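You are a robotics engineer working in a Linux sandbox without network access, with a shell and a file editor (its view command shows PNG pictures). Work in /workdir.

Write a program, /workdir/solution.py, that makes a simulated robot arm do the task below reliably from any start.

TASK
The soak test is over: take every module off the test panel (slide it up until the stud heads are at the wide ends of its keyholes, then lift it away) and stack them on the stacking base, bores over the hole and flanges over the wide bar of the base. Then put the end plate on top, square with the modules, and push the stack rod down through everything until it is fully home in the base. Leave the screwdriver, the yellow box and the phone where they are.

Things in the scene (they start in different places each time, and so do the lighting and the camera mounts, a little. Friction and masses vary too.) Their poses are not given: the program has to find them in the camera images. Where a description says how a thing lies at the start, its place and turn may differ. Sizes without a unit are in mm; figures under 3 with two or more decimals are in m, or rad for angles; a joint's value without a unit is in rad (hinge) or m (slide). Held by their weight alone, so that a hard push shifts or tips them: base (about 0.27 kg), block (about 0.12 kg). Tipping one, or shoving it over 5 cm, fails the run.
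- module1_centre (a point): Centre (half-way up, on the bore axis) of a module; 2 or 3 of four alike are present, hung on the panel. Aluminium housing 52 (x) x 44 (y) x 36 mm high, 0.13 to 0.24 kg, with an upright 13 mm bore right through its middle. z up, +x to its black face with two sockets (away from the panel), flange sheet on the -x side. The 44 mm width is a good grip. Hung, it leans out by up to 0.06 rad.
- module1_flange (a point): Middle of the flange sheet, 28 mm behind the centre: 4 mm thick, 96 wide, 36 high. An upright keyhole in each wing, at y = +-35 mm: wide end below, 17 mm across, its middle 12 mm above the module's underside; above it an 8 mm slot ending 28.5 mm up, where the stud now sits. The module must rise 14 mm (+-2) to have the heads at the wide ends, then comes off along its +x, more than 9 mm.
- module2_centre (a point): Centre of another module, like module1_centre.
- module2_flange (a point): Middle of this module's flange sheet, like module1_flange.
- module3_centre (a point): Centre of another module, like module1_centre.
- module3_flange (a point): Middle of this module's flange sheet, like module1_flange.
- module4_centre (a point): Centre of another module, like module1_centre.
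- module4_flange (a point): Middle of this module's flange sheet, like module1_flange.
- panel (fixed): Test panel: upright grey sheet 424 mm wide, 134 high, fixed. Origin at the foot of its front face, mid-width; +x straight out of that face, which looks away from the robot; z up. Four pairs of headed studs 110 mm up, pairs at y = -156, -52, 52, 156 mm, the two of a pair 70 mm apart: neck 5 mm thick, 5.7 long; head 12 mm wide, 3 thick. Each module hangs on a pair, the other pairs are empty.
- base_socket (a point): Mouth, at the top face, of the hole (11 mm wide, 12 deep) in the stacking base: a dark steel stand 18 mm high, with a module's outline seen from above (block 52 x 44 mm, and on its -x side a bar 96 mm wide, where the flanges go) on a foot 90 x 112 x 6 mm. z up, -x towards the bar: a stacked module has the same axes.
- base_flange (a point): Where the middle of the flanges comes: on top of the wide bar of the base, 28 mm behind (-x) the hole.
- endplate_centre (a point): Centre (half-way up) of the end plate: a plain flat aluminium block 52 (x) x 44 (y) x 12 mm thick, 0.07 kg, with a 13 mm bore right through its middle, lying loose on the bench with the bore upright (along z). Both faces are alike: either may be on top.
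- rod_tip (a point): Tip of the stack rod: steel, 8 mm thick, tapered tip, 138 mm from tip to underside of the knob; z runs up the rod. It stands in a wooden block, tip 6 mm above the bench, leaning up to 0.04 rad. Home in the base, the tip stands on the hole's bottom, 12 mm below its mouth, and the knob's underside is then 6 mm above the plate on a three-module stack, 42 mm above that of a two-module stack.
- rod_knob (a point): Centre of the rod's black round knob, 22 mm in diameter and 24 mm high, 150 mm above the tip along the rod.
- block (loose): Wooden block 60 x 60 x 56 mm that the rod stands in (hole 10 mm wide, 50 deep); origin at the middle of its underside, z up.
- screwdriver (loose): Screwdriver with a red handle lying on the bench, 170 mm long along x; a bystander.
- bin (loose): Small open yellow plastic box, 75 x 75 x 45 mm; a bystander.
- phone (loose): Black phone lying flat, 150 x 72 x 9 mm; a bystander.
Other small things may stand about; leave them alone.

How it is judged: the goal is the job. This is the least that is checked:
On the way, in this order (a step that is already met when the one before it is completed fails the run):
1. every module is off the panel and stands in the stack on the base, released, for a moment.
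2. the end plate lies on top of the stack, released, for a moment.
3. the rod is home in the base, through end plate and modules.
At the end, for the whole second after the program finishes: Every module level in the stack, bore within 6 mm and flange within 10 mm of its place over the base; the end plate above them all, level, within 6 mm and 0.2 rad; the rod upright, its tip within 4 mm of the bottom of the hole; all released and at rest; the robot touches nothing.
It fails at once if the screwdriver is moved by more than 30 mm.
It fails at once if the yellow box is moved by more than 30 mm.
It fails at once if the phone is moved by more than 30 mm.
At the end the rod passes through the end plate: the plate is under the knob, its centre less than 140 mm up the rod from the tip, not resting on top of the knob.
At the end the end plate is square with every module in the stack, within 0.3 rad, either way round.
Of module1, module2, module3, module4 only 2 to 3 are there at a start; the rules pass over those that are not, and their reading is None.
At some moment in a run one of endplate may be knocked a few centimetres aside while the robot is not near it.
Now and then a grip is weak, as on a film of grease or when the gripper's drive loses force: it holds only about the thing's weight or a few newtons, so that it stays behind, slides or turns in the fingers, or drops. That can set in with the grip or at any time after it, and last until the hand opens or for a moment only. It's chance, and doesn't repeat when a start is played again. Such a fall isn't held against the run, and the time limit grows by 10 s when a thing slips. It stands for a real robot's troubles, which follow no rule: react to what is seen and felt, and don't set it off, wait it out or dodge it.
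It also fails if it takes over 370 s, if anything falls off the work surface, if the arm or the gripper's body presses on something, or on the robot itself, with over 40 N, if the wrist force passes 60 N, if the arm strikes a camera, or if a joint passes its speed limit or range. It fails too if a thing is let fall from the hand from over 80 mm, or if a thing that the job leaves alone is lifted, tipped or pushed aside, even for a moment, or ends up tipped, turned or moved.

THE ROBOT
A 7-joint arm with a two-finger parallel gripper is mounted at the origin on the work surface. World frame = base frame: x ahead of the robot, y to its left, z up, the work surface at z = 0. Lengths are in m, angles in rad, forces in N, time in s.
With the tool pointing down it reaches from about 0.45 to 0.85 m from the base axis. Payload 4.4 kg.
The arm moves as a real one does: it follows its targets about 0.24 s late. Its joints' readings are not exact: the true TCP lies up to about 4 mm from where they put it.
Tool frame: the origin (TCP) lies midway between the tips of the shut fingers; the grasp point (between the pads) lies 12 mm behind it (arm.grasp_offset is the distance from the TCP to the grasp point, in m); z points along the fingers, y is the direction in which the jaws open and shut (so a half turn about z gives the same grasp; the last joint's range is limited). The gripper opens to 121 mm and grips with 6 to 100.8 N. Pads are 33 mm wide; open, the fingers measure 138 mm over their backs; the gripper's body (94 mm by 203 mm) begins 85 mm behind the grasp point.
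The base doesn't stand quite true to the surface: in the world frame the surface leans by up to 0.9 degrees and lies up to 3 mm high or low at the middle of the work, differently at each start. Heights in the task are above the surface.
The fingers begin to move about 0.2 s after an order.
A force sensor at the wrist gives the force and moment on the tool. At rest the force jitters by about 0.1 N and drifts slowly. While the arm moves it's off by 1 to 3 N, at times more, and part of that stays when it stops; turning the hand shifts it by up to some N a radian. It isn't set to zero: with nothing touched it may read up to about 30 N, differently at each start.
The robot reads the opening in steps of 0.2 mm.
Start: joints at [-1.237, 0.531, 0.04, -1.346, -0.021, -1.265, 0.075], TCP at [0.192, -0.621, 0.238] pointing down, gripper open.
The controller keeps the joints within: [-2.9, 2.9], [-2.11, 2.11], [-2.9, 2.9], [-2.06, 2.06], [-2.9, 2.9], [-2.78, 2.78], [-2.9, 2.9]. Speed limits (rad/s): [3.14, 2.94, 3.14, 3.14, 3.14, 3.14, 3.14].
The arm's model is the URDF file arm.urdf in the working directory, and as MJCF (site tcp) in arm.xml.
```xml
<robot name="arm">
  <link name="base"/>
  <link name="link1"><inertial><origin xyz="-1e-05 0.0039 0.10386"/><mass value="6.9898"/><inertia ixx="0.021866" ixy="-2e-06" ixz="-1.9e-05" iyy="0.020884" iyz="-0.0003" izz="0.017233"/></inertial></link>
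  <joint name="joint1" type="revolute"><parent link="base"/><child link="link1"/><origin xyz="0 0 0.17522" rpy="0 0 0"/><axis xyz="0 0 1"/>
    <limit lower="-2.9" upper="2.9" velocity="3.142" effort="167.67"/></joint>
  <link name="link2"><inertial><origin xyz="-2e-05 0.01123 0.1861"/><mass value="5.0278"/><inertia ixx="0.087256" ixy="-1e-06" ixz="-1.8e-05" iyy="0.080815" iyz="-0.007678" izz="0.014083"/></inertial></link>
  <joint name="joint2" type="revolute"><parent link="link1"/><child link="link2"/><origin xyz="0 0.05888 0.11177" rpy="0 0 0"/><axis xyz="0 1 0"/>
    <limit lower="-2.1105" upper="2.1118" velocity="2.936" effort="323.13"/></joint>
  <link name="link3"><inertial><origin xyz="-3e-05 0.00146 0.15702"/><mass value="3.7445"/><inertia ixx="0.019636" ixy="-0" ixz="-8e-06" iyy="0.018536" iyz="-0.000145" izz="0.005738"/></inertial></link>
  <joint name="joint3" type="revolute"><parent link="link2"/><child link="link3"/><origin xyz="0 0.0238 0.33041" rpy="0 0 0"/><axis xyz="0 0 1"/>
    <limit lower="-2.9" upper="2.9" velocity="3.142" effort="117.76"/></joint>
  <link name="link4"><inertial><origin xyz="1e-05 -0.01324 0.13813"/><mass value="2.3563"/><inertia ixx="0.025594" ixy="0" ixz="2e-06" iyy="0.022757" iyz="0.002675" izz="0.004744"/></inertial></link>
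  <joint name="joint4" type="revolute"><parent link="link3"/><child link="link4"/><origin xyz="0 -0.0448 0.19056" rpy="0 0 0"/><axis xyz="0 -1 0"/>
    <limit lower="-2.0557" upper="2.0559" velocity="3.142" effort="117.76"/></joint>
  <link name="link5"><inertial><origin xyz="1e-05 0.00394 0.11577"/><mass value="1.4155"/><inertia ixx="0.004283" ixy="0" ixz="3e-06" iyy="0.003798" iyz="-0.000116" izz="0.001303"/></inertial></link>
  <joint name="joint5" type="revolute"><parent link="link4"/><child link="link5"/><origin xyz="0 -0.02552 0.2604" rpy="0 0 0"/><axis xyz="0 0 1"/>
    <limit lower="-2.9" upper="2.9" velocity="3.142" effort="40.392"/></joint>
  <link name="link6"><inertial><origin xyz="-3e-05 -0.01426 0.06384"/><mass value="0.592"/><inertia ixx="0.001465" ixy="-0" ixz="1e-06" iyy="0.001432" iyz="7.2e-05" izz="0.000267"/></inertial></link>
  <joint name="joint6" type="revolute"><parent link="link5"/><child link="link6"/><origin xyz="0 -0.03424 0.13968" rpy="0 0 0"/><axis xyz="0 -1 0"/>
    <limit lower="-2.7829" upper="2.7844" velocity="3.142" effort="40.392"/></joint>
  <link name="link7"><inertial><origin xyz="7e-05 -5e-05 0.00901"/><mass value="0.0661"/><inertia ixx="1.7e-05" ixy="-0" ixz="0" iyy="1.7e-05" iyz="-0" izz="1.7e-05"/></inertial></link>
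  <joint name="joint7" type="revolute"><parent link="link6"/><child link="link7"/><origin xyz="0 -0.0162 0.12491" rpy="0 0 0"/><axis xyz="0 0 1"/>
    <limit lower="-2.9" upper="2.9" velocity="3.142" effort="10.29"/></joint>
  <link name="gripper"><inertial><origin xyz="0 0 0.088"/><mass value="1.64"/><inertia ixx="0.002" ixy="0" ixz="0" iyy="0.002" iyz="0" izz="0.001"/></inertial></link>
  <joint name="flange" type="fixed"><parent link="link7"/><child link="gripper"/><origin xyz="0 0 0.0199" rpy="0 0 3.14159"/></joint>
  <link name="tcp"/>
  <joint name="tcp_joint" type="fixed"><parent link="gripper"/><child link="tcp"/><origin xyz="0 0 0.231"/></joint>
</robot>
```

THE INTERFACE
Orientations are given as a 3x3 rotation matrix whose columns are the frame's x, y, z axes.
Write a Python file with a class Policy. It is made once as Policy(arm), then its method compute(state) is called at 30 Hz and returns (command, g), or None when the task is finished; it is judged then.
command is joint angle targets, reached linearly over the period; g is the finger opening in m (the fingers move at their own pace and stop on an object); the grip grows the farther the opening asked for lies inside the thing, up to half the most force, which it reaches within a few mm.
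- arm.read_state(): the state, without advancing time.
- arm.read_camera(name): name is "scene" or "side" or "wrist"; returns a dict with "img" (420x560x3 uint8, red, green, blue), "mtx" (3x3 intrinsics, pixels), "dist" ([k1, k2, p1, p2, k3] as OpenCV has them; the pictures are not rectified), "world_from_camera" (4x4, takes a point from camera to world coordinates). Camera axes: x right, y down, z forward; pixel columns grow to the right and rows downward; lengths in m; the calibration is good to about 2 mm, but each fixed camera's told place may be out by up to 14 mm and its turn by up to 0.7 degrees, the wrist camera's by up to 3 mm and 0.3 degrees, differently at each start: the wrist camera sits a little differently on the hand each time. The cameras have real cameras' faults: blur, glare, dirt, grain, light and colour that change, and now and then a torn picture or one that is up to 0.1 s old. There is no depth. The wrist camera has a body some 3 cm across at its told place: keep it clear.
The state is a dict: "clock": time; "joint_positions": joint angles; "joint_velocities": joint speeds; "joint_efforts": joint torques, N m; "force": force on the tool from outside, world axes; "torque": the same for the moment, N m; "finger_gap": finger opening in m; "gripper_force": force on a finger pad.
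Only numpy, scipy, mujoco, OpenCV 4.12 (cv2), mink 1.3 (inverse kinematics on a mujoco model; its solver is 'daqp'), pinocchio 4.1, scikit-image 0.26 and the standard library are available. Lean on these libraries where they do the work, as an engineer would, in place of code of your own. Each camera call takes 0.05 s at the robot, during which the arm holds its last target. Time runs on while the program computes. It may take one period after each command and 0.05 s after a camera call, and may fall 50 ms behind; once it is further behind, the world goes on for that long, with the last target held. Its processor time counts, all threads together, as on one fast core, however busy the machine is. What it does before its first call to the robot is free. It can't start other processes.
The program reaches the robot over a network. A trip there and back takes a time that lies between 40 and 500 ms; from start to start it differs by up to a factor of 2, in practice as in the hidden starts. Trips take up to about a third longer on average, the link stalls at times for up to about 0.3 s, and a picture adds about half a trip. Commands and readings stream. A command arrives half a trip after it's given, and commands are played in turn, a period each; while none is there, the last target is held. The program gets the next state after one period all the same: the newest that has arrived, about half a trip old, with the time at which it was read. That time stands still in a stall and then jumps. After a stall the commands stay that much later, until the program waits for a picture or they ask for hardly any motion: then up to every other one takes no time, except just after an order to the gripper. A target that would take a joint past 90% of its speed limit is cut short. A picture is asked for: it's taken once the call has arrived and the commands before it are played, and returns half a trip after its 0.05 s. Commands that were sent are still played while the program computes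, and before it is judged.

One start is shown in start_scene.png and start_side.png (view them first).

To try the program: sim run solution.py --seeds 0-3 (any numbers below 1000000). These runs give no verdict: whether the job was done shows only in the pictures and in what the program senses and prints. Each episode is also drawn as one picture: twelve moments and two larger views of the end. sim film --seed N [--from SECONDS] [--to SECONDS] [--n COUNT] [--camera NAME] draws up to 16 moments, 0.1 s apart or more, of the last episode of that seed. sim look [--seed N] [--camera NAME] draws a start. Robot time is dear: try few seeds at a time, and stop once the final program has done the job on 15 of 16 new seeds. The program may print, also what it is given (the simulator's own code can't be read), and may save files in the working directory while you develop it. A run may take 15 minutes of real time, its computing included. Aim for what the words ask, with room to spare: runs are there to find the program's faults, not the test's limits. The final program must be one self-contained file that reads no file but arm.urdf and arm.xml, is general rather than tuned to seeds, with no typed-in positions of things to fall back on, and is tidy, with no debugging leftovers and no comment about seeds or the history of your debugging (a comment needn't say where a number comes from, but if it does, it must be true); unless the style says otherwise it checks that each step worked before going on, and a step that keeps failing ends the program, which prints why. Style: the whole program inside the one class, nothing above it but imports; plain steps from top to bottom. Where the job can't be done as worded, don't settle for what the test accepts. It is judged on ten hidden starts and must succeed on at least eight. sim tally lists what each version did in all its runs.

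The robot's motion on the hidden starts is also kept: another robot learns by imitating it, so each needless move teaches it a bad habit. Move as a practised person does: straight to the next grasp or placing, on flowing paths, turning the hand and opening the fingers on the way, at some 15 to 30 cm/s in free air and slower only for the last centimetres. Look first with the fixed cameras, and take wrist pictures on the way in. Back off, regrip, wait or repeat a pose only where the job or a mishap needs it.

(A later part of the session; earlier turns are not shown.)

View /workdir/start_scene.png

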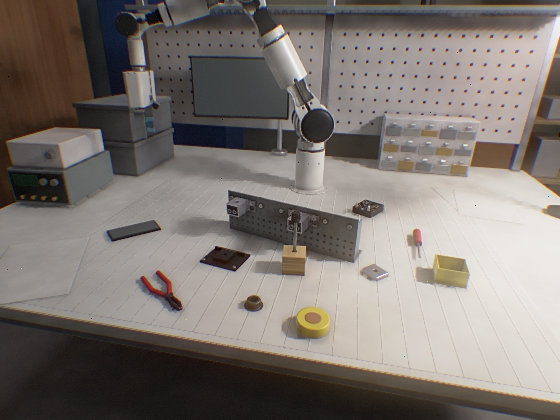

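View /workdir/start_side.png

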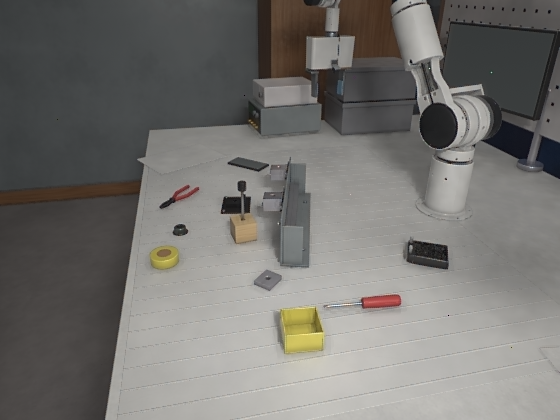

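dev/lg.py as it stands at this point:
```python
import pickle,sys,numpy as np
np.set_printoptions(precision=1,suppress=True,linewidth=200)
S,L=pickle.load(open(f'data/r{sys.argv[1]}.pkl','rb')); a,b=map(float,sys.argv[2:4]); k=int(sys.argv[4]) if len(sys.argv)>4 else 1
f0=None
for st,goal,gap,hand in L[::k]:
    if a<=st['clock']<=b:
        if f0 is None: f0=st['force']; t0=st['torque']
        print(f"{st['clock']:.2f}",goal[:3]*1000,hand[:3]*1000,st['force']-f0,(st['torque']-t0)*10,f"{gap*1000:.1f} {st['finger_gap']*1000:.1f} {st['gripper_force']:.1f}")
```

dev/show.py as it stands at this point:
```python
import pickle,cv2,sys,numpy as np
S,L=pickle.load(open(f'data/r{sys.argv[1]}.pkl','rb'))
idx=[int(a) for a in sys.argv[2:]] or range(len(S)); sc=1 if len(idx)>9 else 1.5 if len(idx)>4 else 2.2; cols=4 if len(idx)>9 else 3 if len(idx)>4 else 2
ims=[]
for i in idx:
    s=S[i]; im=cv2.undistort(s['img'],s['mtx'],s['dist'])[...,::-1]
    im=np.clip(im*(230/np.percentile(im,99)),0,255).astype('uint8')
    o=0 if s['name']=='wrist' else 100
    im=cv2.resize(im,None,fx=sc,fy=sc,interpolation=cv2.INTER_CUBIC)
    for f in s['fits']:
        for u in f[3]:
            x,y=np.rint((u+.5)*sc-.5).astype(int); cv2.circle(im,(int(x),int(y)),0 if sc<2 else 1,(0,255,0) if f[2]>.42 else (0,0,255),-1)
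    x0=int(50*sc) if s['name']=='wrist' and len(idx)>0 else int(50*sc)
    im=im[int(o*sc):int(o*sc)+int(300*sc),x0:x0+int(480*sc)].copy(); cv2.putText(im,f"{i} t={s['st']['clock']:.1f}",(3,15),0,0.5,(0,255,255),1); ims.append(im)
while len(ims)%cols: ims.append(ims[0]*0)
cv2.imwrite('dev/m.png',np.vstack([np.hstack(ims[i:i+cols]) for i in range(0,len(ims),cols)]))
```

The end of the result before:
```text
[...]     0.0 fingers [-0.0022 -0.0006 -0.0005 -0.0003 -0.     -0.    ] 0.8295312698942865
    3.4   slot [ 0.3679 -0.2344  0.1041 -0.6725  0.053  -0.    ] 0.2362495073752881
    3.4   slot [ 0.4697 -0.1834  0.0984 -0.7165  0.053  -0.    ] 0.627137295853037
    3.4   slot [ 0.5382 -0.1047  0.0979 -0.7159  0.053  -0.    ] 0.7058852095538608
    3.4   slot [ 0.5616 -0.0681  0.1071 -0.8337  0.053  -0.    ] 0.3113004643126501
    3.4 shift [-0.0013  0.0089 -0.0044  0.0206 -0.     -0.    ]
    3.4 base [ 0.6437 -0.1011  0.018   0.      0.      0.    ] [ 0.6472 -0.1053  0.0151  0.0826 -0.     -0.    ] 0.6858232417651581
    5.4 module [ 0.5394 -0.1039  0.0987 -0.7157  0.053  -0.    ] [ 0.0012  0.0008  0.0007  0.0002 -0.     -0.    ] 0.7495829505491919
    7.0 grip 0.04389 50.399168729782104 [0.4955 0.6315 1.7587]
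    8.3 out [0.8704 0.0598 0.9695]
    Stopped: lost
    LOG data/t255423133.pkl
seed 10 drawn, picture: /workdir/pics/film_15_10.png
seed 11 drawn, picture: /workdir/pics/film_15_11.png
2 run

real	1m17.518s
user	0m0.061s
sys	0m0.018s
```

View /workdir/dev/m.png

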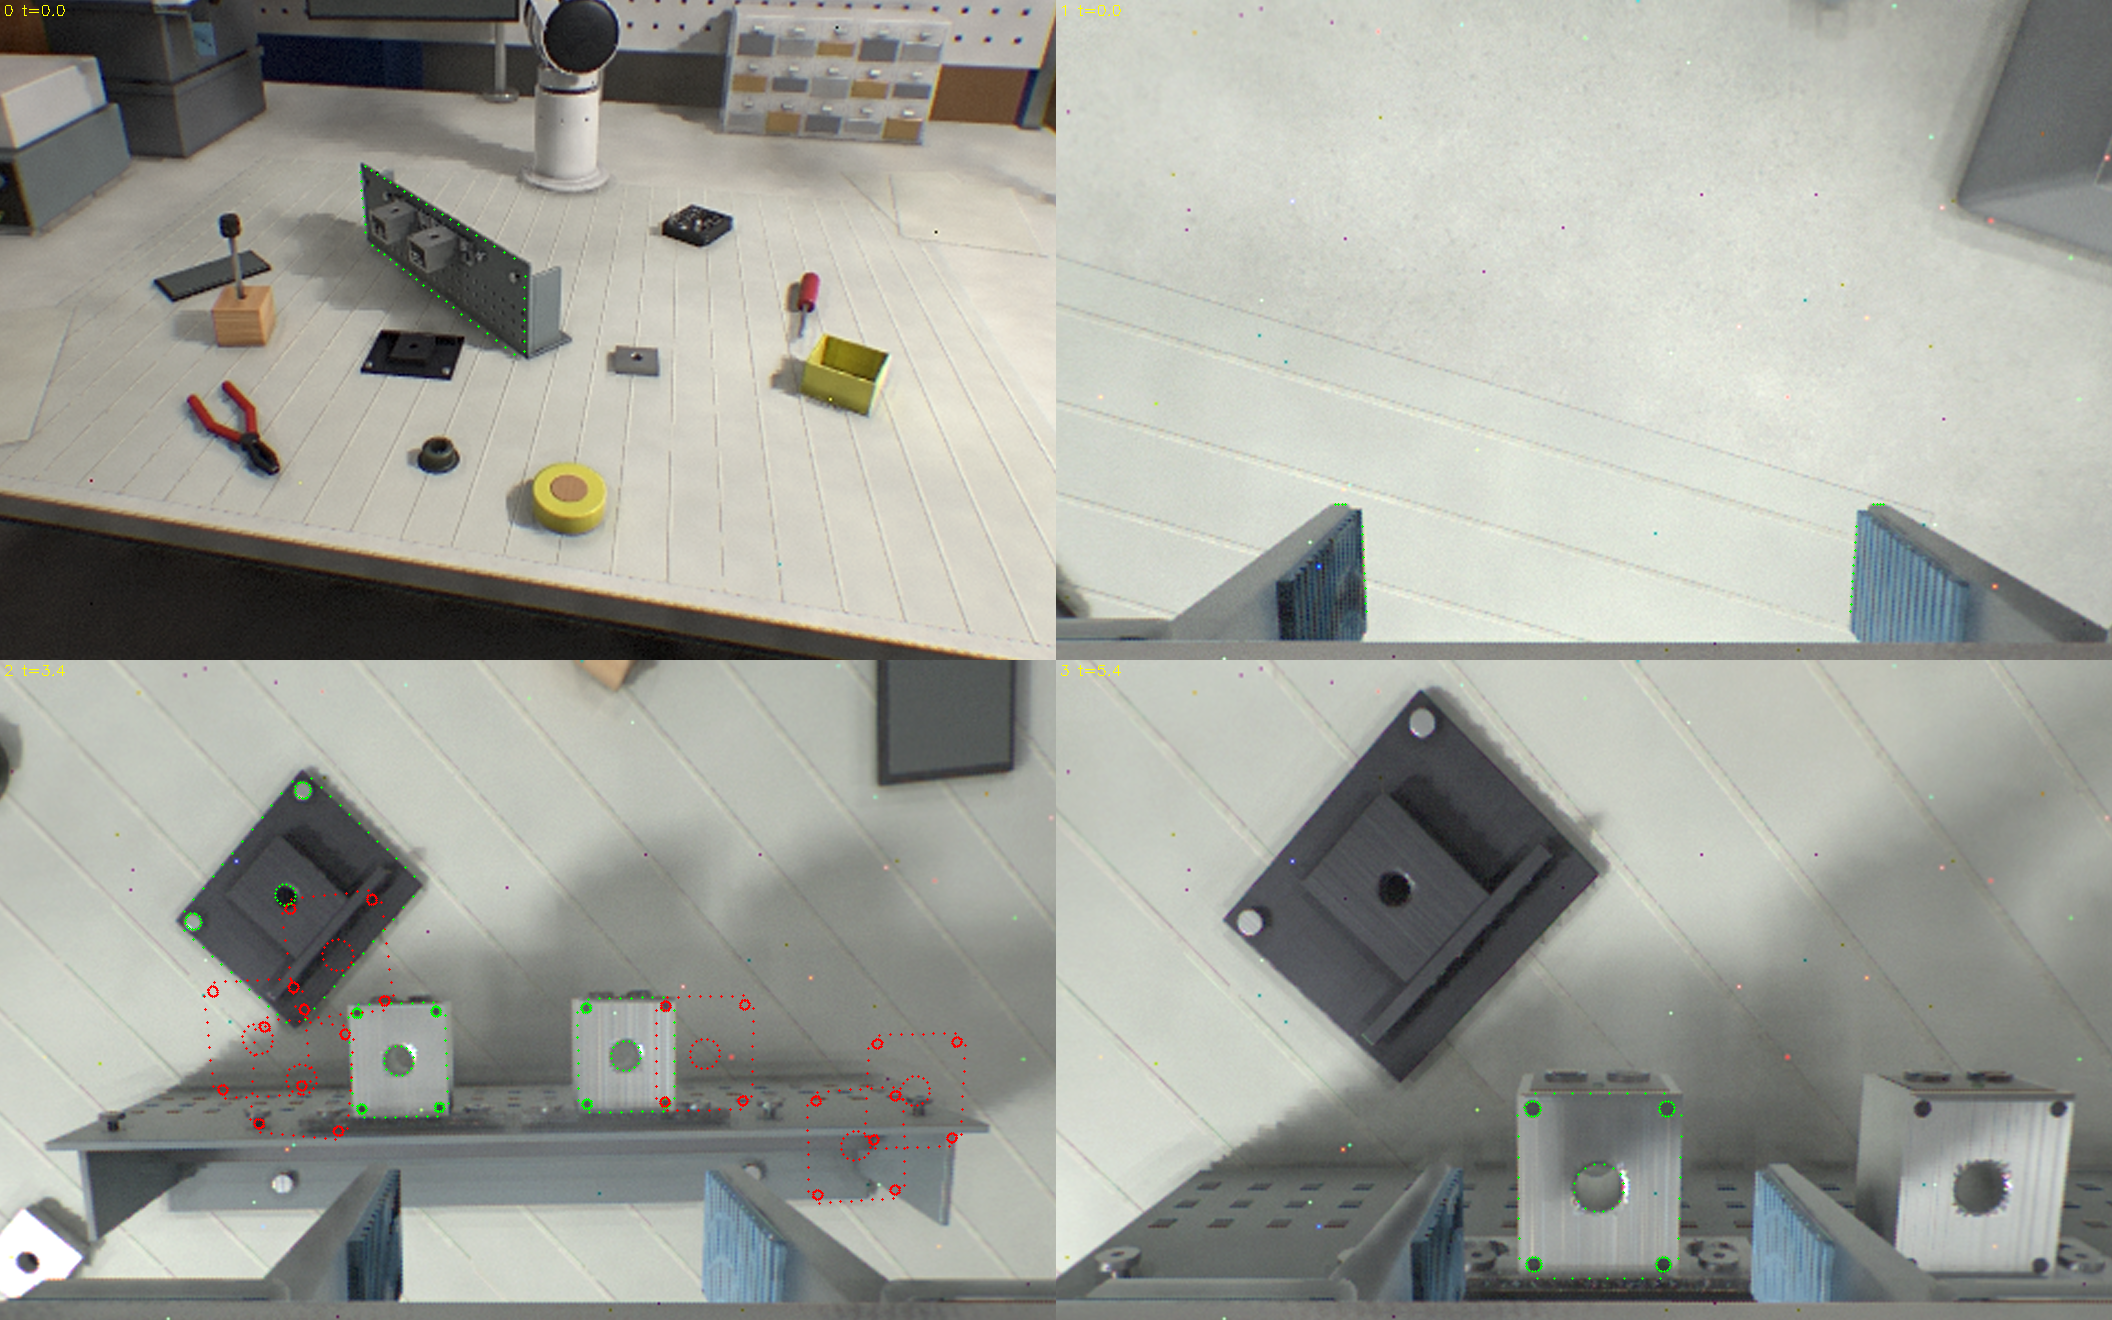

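```bash
cd /workdir; python dev/lg.py 11 6.8 11 3; python dev/lg.py 10 41 45 4;python dev/lg.py 10 57 64.5 4; python dev/show.py 10 12 13 14 16 17 18
```

View /workdir/dev/m.png

View /workdir/pics/film_15_11.png

```text
6.85 [ 537.7 -102.4   94.8] [ 537.6 -102.6   96.9] [0. 0. 0.] [0. 0. 0.] 40.0 56.1 0.0
6.93 [ 537.7 -102.4   94.8] [ 537.7 -102.5   96. ] [ 0.3 -0.3  0.3] [-0.2  0.1 -0. ] 40.0 54.1 0.0
7.04 [ 537.7 -102.4   95.1] [ 537.8 -102.5   95.5] [-0.2  0.3  2.7] [1.5 1.6 0.6] 40.0 43.9 50.4
7.14 [ 537.7 -102.4   98.8] [ 537.8 -102.5   95.5] [-0.6  0.   4.3] [1.4 2.9 0.6] 40.0 43.9 50.4
7.24 [ 537.7 -102.4  102.8] [ 537.9 -102.5   95.3] [-0.5 -0.7  1.9] [-1.7  2.   1.3] 40.0 43.9 15.9
7.35 [ 537.7 -102.4  106.5] [ 537.9 -102.5   94.9] [0.3 0.2 0.3] [ 0.5 -0.4  0.6] 40.0 44.0 2.9
7.45 [ 537.7 -102.4  107.8] [ 537.7 -102.5   95. ] [ 0.7  0.2 -0.1] [ 0.3 -1.4  0.4] 40.0 44.0 2.9
7.55 [ 537.7 -102.4  108.7] [ 536.8 -102.3   96.8] [-0.2  0.1 -0.4] [ 0.7 -0.5  0.4] 40.0 44.0 2.9
7.64 [ 538.5 -103.1  108.8] [ 536.9 -102.3  100.1] [-0.4 -0.6  0.1] [-1.2  1.1  0.7] 40.0 44.0 2.9
7.75 [ 539.6 -104.1  108.8] [ 537.5 -102.3  104.1] [-0.3 -0.7  0.6] [-1.   1.1  0.4] 40.0 44.0 2.9
7.85 [ 540.7 -105.1  108.8] [ 537.7 -102.3  106.4] [-0.3 -0.8  0.1] [-1.1  1.1  0.7] 40.0 44.0 2.9
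7.95 [ 540.7 -105.1  108.8] [ 537.8 -102.4  107.7] [-0.8 -0.4 -0. ] [-1.   1.3  0.5] 40.0 44.0 2.9
8.05 [ 541.2 -105.4  108.8] [ 538.4 -102.5  108.4] [-0.9 -1.  -0.3] [-0.9  1.3  0.4] 40.0 44.0 2.9
8.14 [ 542.  -106.1  108.8] [ 539.4 -103.   109.1] [-0.2 -0.5 -0.1] [-0.8  1.7  0.3] 40.0 44.0 2.9
8.24 [ 542.9 -106.9  108.8] [ 540.3 -103.8  109.2] [-0.2 -0.3  0.2] [0.4 0.7 0.3] 40.0 44.0 2.9
8.35 [ 543.  -107.1  108.8] [ 540.9 -104.4  109. ] [0.3 0.2 0.1] [ 1.8 -0.4  0.1] 40.0 44.0 2.9
8.44 [ 543.5 -107.5  108.8] [ 541.2 -104.9  108.9] [0.1 0.3 0.2] [ 1.7 -0.4  0.2] 40.0 44.0 2.9
8.55 [ 545.  -108.8  108.8] [ 541.9 -105.7  108.9] [0.3 0.2 0.2] [ 1.7 -0.4  0.1] 40.0 44.0 2.9
8.65 [ 547.7 -111.2  108.8] [ 542.5 -106.4  108.8] [0.2 0.3 0.3] [ 1.7 -0.4  0.3] 40.0 44.0 2.9
8.75 [ 552.2 -114.9  108.7] [ 542.8 -106.9  108.8] [0.1 0.5 0.1] [ 1.8 -0.5  0.2] 40.0 44.0 2.9
8.84 [ 559.5 -118.5  107.1] [ 543.4 -107.4  108.8] [-0.3  0.4  0.4] [ 1.5 -0.3  0.2] 40.0 44.0 2.9
8.95 [ 570.  -119.5  102.1] [ 544.8 -108.7  108.9] [-0.5  0.   0.4] [1.1 0.4 0.3] 40.0 44.0 2.9
9.04 [ 582.7 -117.7   94.4] [ 546.9 -110.5  108.9] [-1.3 -0.5  0.4] [0.2 1.2 0.4] 40.0 44.0 2.9
9.15 [ 596.1 -115.1   85.8] [ 551.2 -113.9  108.6] [-1.1 -1.5  0.6] [-0.8  2.7 -0.3] 40.0 44.0 2.9
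9.25 [ 609.5 -112.5   77.1] [ 557.7 -117.2  107.1] [-2.5 -3.3  0.7] [-4.3  4.7 -0. ] 40.0 44.2 2.8
9.35 [ 622.8 -109.8   68.5] [ 565.4 -120.2  103.1] [-4.3 -4.6 -0. ] [-11.4   9.3   1.1] 40.0 47.6 2.9
9.45 [ 634.9 -107.5   60.8] [ 575.9 -120.5   96.8] [-0.6 -0.9  0.7] [-0.8  1.1  0.2] 40.0 54.2 0.0
9.53 [ 642.5 -106.    55.9] [ 587.4 -118.3   90.7] [ 0.4  0.1 -0.6] [0.1 0.2 0.2] 40.0 42.5 0.0
9.64 [ 645.  -105.5   54.3] [ 601.4 -115.7   81.9] [ 0.9  0.2 -0.4] [0.4 0.3 0.3] 40.0 40.2 0.0
9.75 [ 645.2 -105.4   54.1] [ 615.4 -112.9   72.7] [-0.4  0.9 -0.3] [0.3 0.3 0.5] 40.0 40.0 0.0
9.85 [ 645.2 -105.4   54.1] [ 627.  -110.5   65. ] [ 0.4 -0.6  0.9] [0.5 0.1 0.5] 40.0 40.0 0.0
9.95 [ 645.2 -105.4   54.1] [ 635.2 -108.6   59. ] [-0.1  0.1  0.9] [0.6 0.1 0.5] 40.0 40.0 0.0
10.04 [ 645.2 -105.4   54.1] [ 639.7 -107.7   55.9] [0.4 0.5 0.2] [0.3 0.3 0.5] 40.0 40.0 0.0
10.15 [ 645.2 -105.4   54.1] [ 642.5 -107.1   54.5] [0.7 0.4 0.3] [0.5 0.5 0.5] 40.0 40.0 0.0
10.25 [ 645.2 -105.4   54.1] [ 643.9 -106.6   54.4] [ 0.5 -0.2  0.3] [0.4 0.7 0.4] 40.0 40.0 0.0
41.12 [ 523.7 -156.8   31.4] [ 515.6 -153.1   63. ] [0. 0. 0.] [0. 0. 0.] 60.0 74.1 0.0
41.25 [ 524.3 -157.1   24.7] [ 515.7 -153.1   62.8] [-0.1 -0.2  0.3] [ 0.   0.  -0.2] 60.0 74.1 0.0
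41.38 [ 524.3 -157.1   19.4] [ 516.6 -153.5   60.6] [-0.9 -0.7  0. ] [ 0.1  0.  -0.1] 60.0 65.1 0.0
41.52 [ 524.3 -157.1   14.2] [ 519.  -154.7   49.6] [ 0.   0.1 -0.1] [-0.1  0.1  0.1] 60.0 60.2 0.0
41.65 [ 524.3 -157.1    8.9] [ 521.1 -155.9   36.1] [ 0.2 -1.4 -1.5] [-0.1 -0.3 -0.1] 60.0 60.1 0.0
41.78 [ 524.3 -157.1    5.8] [ 523.1 -156.7   27.6] [-0.1 -0.4 -0.7] [-0.1 -0.2 -0.2] 60.0 60.1 0.0
41.90 [ 524.3 -157.1    5.6] [ 524.6 -157.1   22.8] [-0.2 -0.2  0.1] [-0.  -0.4 -0. ] 40.0 60.1 0.0
42.05 [ 524.3 -157.1    5.6] [ 524.7 -157.1   16.6] [ 0.1  0.2 -0.1] [-0.  -0.2 -0. ] 40.0 60.1 0.0
42.17 [ 524.3 -157.1    5.6] [ 524.5 -157.1   11.9] [-0.2 -0.2 -0.1] [ 0.  -0.2  0. ] 40.0 60.1 0.0
42.33 [ 524.3 -157.1    5.6] [ 524.2 -157.     7.5] [-0.2 -0.2 -0.5] [ 0.   0.1 -0.1] 40.0 60.1 0.0
42.46 [ 524.3 -157.1    5.6] [ 524.3 -157.1    6.3] [-0.1 -0.2 -0.1] [ 0.1 -0.2  0.1] 40.0 55.4 0.0
42.59 [ 524.3 -157.1    5.8] [ 524.4 -157.1    6.1] [-0.1  0.5  3.1] [ 2.   0.5 -0.1] 40.0 43.6 50.4
42.70 [ 524.3 -157.1   10.7] [ 524.4 -157.1    6.1] [-0.7  0.3  3.8] [ 1.6  1.6 -0.1] 40.0 43.6 50.4
42.86 [ 524.3 -157.1   25.8] [ 524.4 -157.2    6.1] [-1.   0.7  6.5] [ 2.2  2.4 -0.1] 40.0 43.6 50.4
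42.99 [ 524.5 -156.3   45.8] [ 524.4 -157.2    6.1] [-1.1  0.7  6.5] [ 2.1  2.5 -0. ] 40.0 43.6 50.4
43.11 [ 527.9 -147.6   67.8] [ 524.4 -157.1    6.1] [-1.   0.5  3.3] [ 1.3  1.8 -0.1] 40.0 43.6 50.4
43.23 [ 535.7 -127.6   92.3] [ 522.9 -156.8    8.4] [-0.4  0.5 -2.5] [-0.   0.1 -0.1] 40.0 43.6 50.4
43.38 [ 544.9 -104.   117.7] [ 523.2 -157.    21.8] [-0.5 -0.3 -1. ] [ 0.1 -0.2 -0.1] 40.0 43.6 50.4
43.52 [554.3 -79.9 141.2] [ 524.7 -156.5   41.4] [-0.5 -0.7 -1.4] [-0.7 -0.  -0.1] 40.0 43.6 50.4
43.65 [564.8 -53.  153.9] [ 527.7 -150.    61.2] [-1.6 -0.8 -1.5] [-0.9  0.1 -0.1] 40.0 43.6 50.4
43.79 [576.4 -23.2 155.8] [ 534.7 -133.3   86.1] [-1.  -0.8  0.1] [-0.6 -0.   0. ] 40.0 43.6 50.4
43.92 [588.3   7.6 155.8] [ 542.7 -113.7  109.2] [ 0.3  0.3 -0.5] [-0.2 -0.3  0.1] 40.0 43.6 50.4
44.04 [600.7  39.3 155.8] [551.7 -91.8 130.8] [-1.9  0.5 -0.4] [-0.3 -0.2  0.1] 40.0 43.6 50.4
44.18 [612.8  70.4 155.8] [562.7 -64.3 147.5] [-0.7 -0.5 -0.9] [-0.5 -0.2  0.2] 40.0 43.6 50.4
44.33 [620.7  90.7 155.8] [574.5 -34.  155. ] [-0.9 -1.4  0.1] [-0.2 -0.3  0.2] 40.0 43.6 50.4
44.46 [622.5  95.5 155.8] [586.   -3.9 157.1] [ 0.4 -1.8 -0.7] [-0.3 -0.   0.4] 40.0 43.6 50.4
44.59 [622.6  95.5 155.8] [598.2  27.2 157.8] [ 1.6  0.2 -0.9] [-0.2 -0.5  0.5] 40.0 43.6 50.4
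44.72 [622.6  95.5 155.8] [609.   55.4 157.8] [-0.1 -0.7 -0.1] [ 0.6 -0.7  0.8] 40.0 43.6 50.4
44.86 [622.6  95.5 155.8] [617.5  79.  157. ] [ 1.3  0.2 -0.9] [ 1.  -1.1  0.8] 40.0 43.6 50.4
44.99 [622.6  95.5 155.8] [620.6  89.3 156.2] [ 0.3  0.4 -1.4] [ 0.3 -0.8  0.7] 40.0 43.6 50.4
57.13 [622.6  95.5 284.2] [622.5  95.5 288.2] [0. 0. 0.] [0. 0. 0.] 18.0 21.1 50.4
57.27 [622.6  95.5 284.2] [622.6  95.6 288.2] [-0.1  0.2  0. ] [-0.2 -0.1 -0.2] 18.0 21.1 50.4
57.38 [622.6  95.5 284.2] [622.8  95.6 288.2] [-0.5  0.1 -0.1] [ 0.  -0.2 -0.1] 18.0 21.1 50.4
57.53 [622.6  95.5 282.9] [623.3  95.7 286.9] [0.4 0.4 0.3] [ 0.  -0.1 -0.1] 18.0 21.1 50.4
57.67 [622.6  95.5 281.1] [622.8  95.6 285.1] [ 0.4 -0.3  0. ] [-0.1 -0.1 -0.1] 18.0 21.1 50.4
57.80 [622.6  95.5 280.5] [622.7  95.6 284.5] [-0.2  0.1 -0. ] [ 0.1 -0.2  0. ] 18.0 21.1 50.4
57.93 [622.6  95.5 280.2] [622.7  95.6 284.2] [-0.5 -0.1  0.2] [-0.  -0.1 -0.1] 18.0 21.1 50.4
58.07 [622.6  95.5 279.2] [622.7  95.6 283.2] [ 0.1  0.  -0.2] [ 0.2 -0.   0. ] 18.0 21.1 50.4
58.20 [622.6  95.5 277.7] [622.6  95.6 281.7] [ 0.1  0.1 -0.3] [-0.  -0.2  0.1] 18.0 21.1 50.4
58.33 [622.6  95.5 276.8] [622.5  95.5 280.8] [ 0.  -0.2 -0. ] [-0.1 -0.2 -0. ] 18.0 21.1 50.4
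58.47 [622.6  95.5 276.4] [622.6  95.6 280.4] [ 0.2 -0.1 -0.1] [ 0.  -0.1  0.1] 18.0 21.1 50.4
58.60 [622.6  95.5 274.2] [622.6  95.6 279.5] [ 0.1  0.1 -0.3] [-0. -0.  0.] 18.0 21.1 50.4
58.73 [622.6  95.5 266.2] [622.5  95.5 278.2] [-0.1  0.1 -0.1] [ 0.  -0.1 -0.1] 18.0 21.1 50.4
58.85 [622.6  95.5 258.2] [622.5  95.5 277.3] [-0.1  0.2 -0.4] [-0.  -0.1  0.1] 18.0 21.1 50.4
59.00 [622.6  95.5 250.2] [622.6  95.6 276.4] [-0.2  0.2  0.2] [-0.1  0.   0. ] 18.0 21.1 50.4
59.13 [622.6  95.5 242.2] [622.7  95.6 273.5] [-0.1  0.3 -0.2] [-0.  -0.1  0. ] 18.0 21.1 50.4
59.24 [622.6  95.5 234.2] [622.6  95.5 268.9] [-0.1 -0.2 -0. ] [-0.  -0.2  0.1] 18.0 21.1 50.4
59.39 [622.6  95.5 226.2] [622.6  95.5 261. ] [-0.2  0.6  0.3] [-0.  -0.1  0.1] 18.0 21.1 50.4
59.53 [622.6  95.5 218.2] [622.6  95.6 252.8] [ 0.6  0.5 -0. ] [ 0.1 -0.1 -0. ] 18.0 21.1 50.4
59.66 [622.6  95.5 210.2] [622.6  95.6 245.4] [ 0.   0.6 -0.4] [ 0.1 -0.1  0.1] 18.0 21.1 50.4
59.80 [622.6  95.5 202.2] [622.6  95.6 237. ] [-0.   0.4 -0. ] [-0. -0.  0.] 18.0 21.1 50.4
59.93 [622.6  95.5 194.2] [622.6  95.5 229. ] [ 0.1 -0.1  0.2] [ 0.   0.  -0.1] 18.0 21.1 50.4
60.07 [622.6  95.5 186.2] [622.6  95.6 221. ] [-0.2  0.1  0.5] [ 0.1 -0.   0. ] 18.0 21.1 50.4
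60.19 [622.6  95.5 178.2] [622.6  95.6 213.5] [0.1 0.2 0.3] [-0.  -0.2 -0. ] 18.0 21.1 50.4
60.31 [622.6  95.5 170.2] [622.6  95.6 206.5] [ 0.3 -0.2  0.3] [-0.1  0.1 -0.1] 18.0 21.1 50.4
60.46 [622.6  95.5 164.2] [622.6  95.6 197.5] [-0.   0.3  0.1] [ 0.1 -0.  -0.1] 18.0 21.1 50.4
60.60 [622.6  95.5 162.2] [622.6  95.6 189. ] [-0.1 -0.5 -0.3] [-0.  -0.2 -0. ] 18.0 21.1 50.4
60.73 [622.6  95.5 160.2] [622.6  95.6 181.6] [-0.7  0.3 -0.1] [-0.   0.  -0.1] 18.0 21.1 50.4
60.87 [622.6  95.5 160.2] [622.6  95.6 173.1] [ 0.1  0.7 -0.2] [-0.  -0.1 -0.2] 18.0 21.1 50.4
61.00 [622.6  95.5 160.2] [622.4  95.5 167. ] [-0.8 -0.3 -0.3] [ 0.  -0.1  0. ] 18.0 21.1 50.4
61.11 [622.6  95.5 160.1] [622.5  95.5 164.1] [-0.1  0.3  0.1] [ 0.2 -0.  -0.1] 18.0 21.1 50.4
61.27 [622.6  95.5 158.1] [622.6  95.5 161.6] [0.2 0.3 0.2] [-0.1 -0.1 -0.1] 18.0 21.1 50.4
61.40 [622.6  95.5 156.7] [622.6  95.5 160.7] [-0.1  0.1 -0.1] [ 0.1 -0.2  0.1] 18.0 21.1 50.4
61.53 [622.6  95.5 156.5] [622.7  95.5 160.5] [ 0.   0.1 -0. ] [-0.1  0.2 -0. ] 18.0 21.1 50.4
61.67 [622.6  95.5 155.9] [622.7  95.5 159.9] [-0.1 -0.1 -0.2] [-0.1 -0.1 -0. ] 18.0 21.1 50.4
61.80 [622.6  95.5 154.4] [622.6  95.5 158.4] [ 0.2 -0.1 -0.4] [ 0.1 -0.1  0. ] 18.0 21.1 50.4
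61.92 [622.6  95.5 153.3] [622.5  95.5 157.3] [ 0.2 -0.  -0.1] [ 0.1  0.1 -0.1] 18.0 21.1 50.4
62.06 [622.6  95.5 152.7] [622.6  95.5 156.7] [0.  0.1 0.1] [ 0.1 -0.  -0.2] 18.0 21.1 50.4
62.20 [622.6  95.5 152. ] [622.6  95.5 156. ] [ 0.2 -0.2  0.1] [ 0.1 -0.2  0.1] 18.0 21.1 50.4
62.33 [622.6  95.5 150.9] [622.6  95.5 154.9] [-0.   0.2 -0.3] [ 0.  -0.1 -0.1] 18.0 21.1 50.4
62.45 [622.6  95.5 150. ] [622.7  95.5 154. ] [0.2 0.6 0.3] [ 0.1  0.6 -0.1] 18.0 21.1 50.4
62.60 [622.6  95.5 148.8] [622.4  95.5 152.8] [-0.3  0.3 -0. ] [ 0.2  0.8 -0. ] 18.0 21.1 50.4
62.73 [622.6  95.5 148.1] [622.5  95.5 152.1] [-0.2  0.1  0.1] [ 0.2  0.9 -0.1] 18.0 21.1 50.4
62.86 [622.6  95.5 147.2] [622.5  95.5 151.2] [-0.   0.3 -0.2] [0.2 1.  0.1] 18.0 21.1 50.4
63.00 [622.6  95.5 146.2] [622.6  95.5 150.2] [-0.2  0.1  0. ] [0.2 1.3 0. ] 18.0 21.1 50.4
63.13 [622.6  95.5 145.2] [622.5  95.5 149.2] [-0.5  0.2 -0. ] [ 0.1  1.3 -0.1] 18.0 21.1 50.4
63.27 [622.6  95.5 144.3] [622.5  95.5 148.3] [-0.6  0.6  0.1] [ 0.1  1.2 -0. ] 18.0 21.1 50.4
63.38 [622.6  95.5 143.6] [622.6  95.5 147.6] [-0.8  0.2  0.1] [0.3 1.2 0.1] 18.0 21.1 50.4
63.52 [622.6  95.5 142.7] [622.6  95.5 146.7] [-0.2  0.   4. ] [-0.1  1.8 -0.1] 18.0 21.1 50.4
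63.67 [622.6  95.5 146.6] [623.2  95.6 146.5] [-0.8 -0.   9.9] [-1.8  3.7  0. ] 50.0 21.1 50.4
63.79 [622.6  95.5 146.6] [623.7  95.6 146.4] [-1.3 -0.3 14. ] [-2.2  4.9 -0. ] 50.0 21.1 50.4
63.92 [622.6  95.5 146.6] [624.2  95.5 146.2] [-1.5 -0.3 18.5] [-2.7  6.  -0.1] 50.0 21.1 50.4
64.06 [622.6  95.5 146.6] [624.4  95.5 146.2] [-1.5 -0.4 19.5] [-2.6  6.3  0. ] 50.0 21.1 50.4
64.20 [622.6  95.5 146.8] [623.7  95.5 146.1] [0.1 0.3 1.1] [-0.   0.1 -0.2] 50.0 25.7 0.0
64.33 [622.6  95.5 154.8] [623.   95.4 146. ] [-0.1  0.3  0.6] [0.  0.1 0. ] 50.0 45.1 0.0
64.47 [622.6  95.5 174.1] [622.5  95.4 146. ] [-0.1  0.3  0.7] [ 0.  -0.1 -0.1] 50.0 49.7 0.0
```

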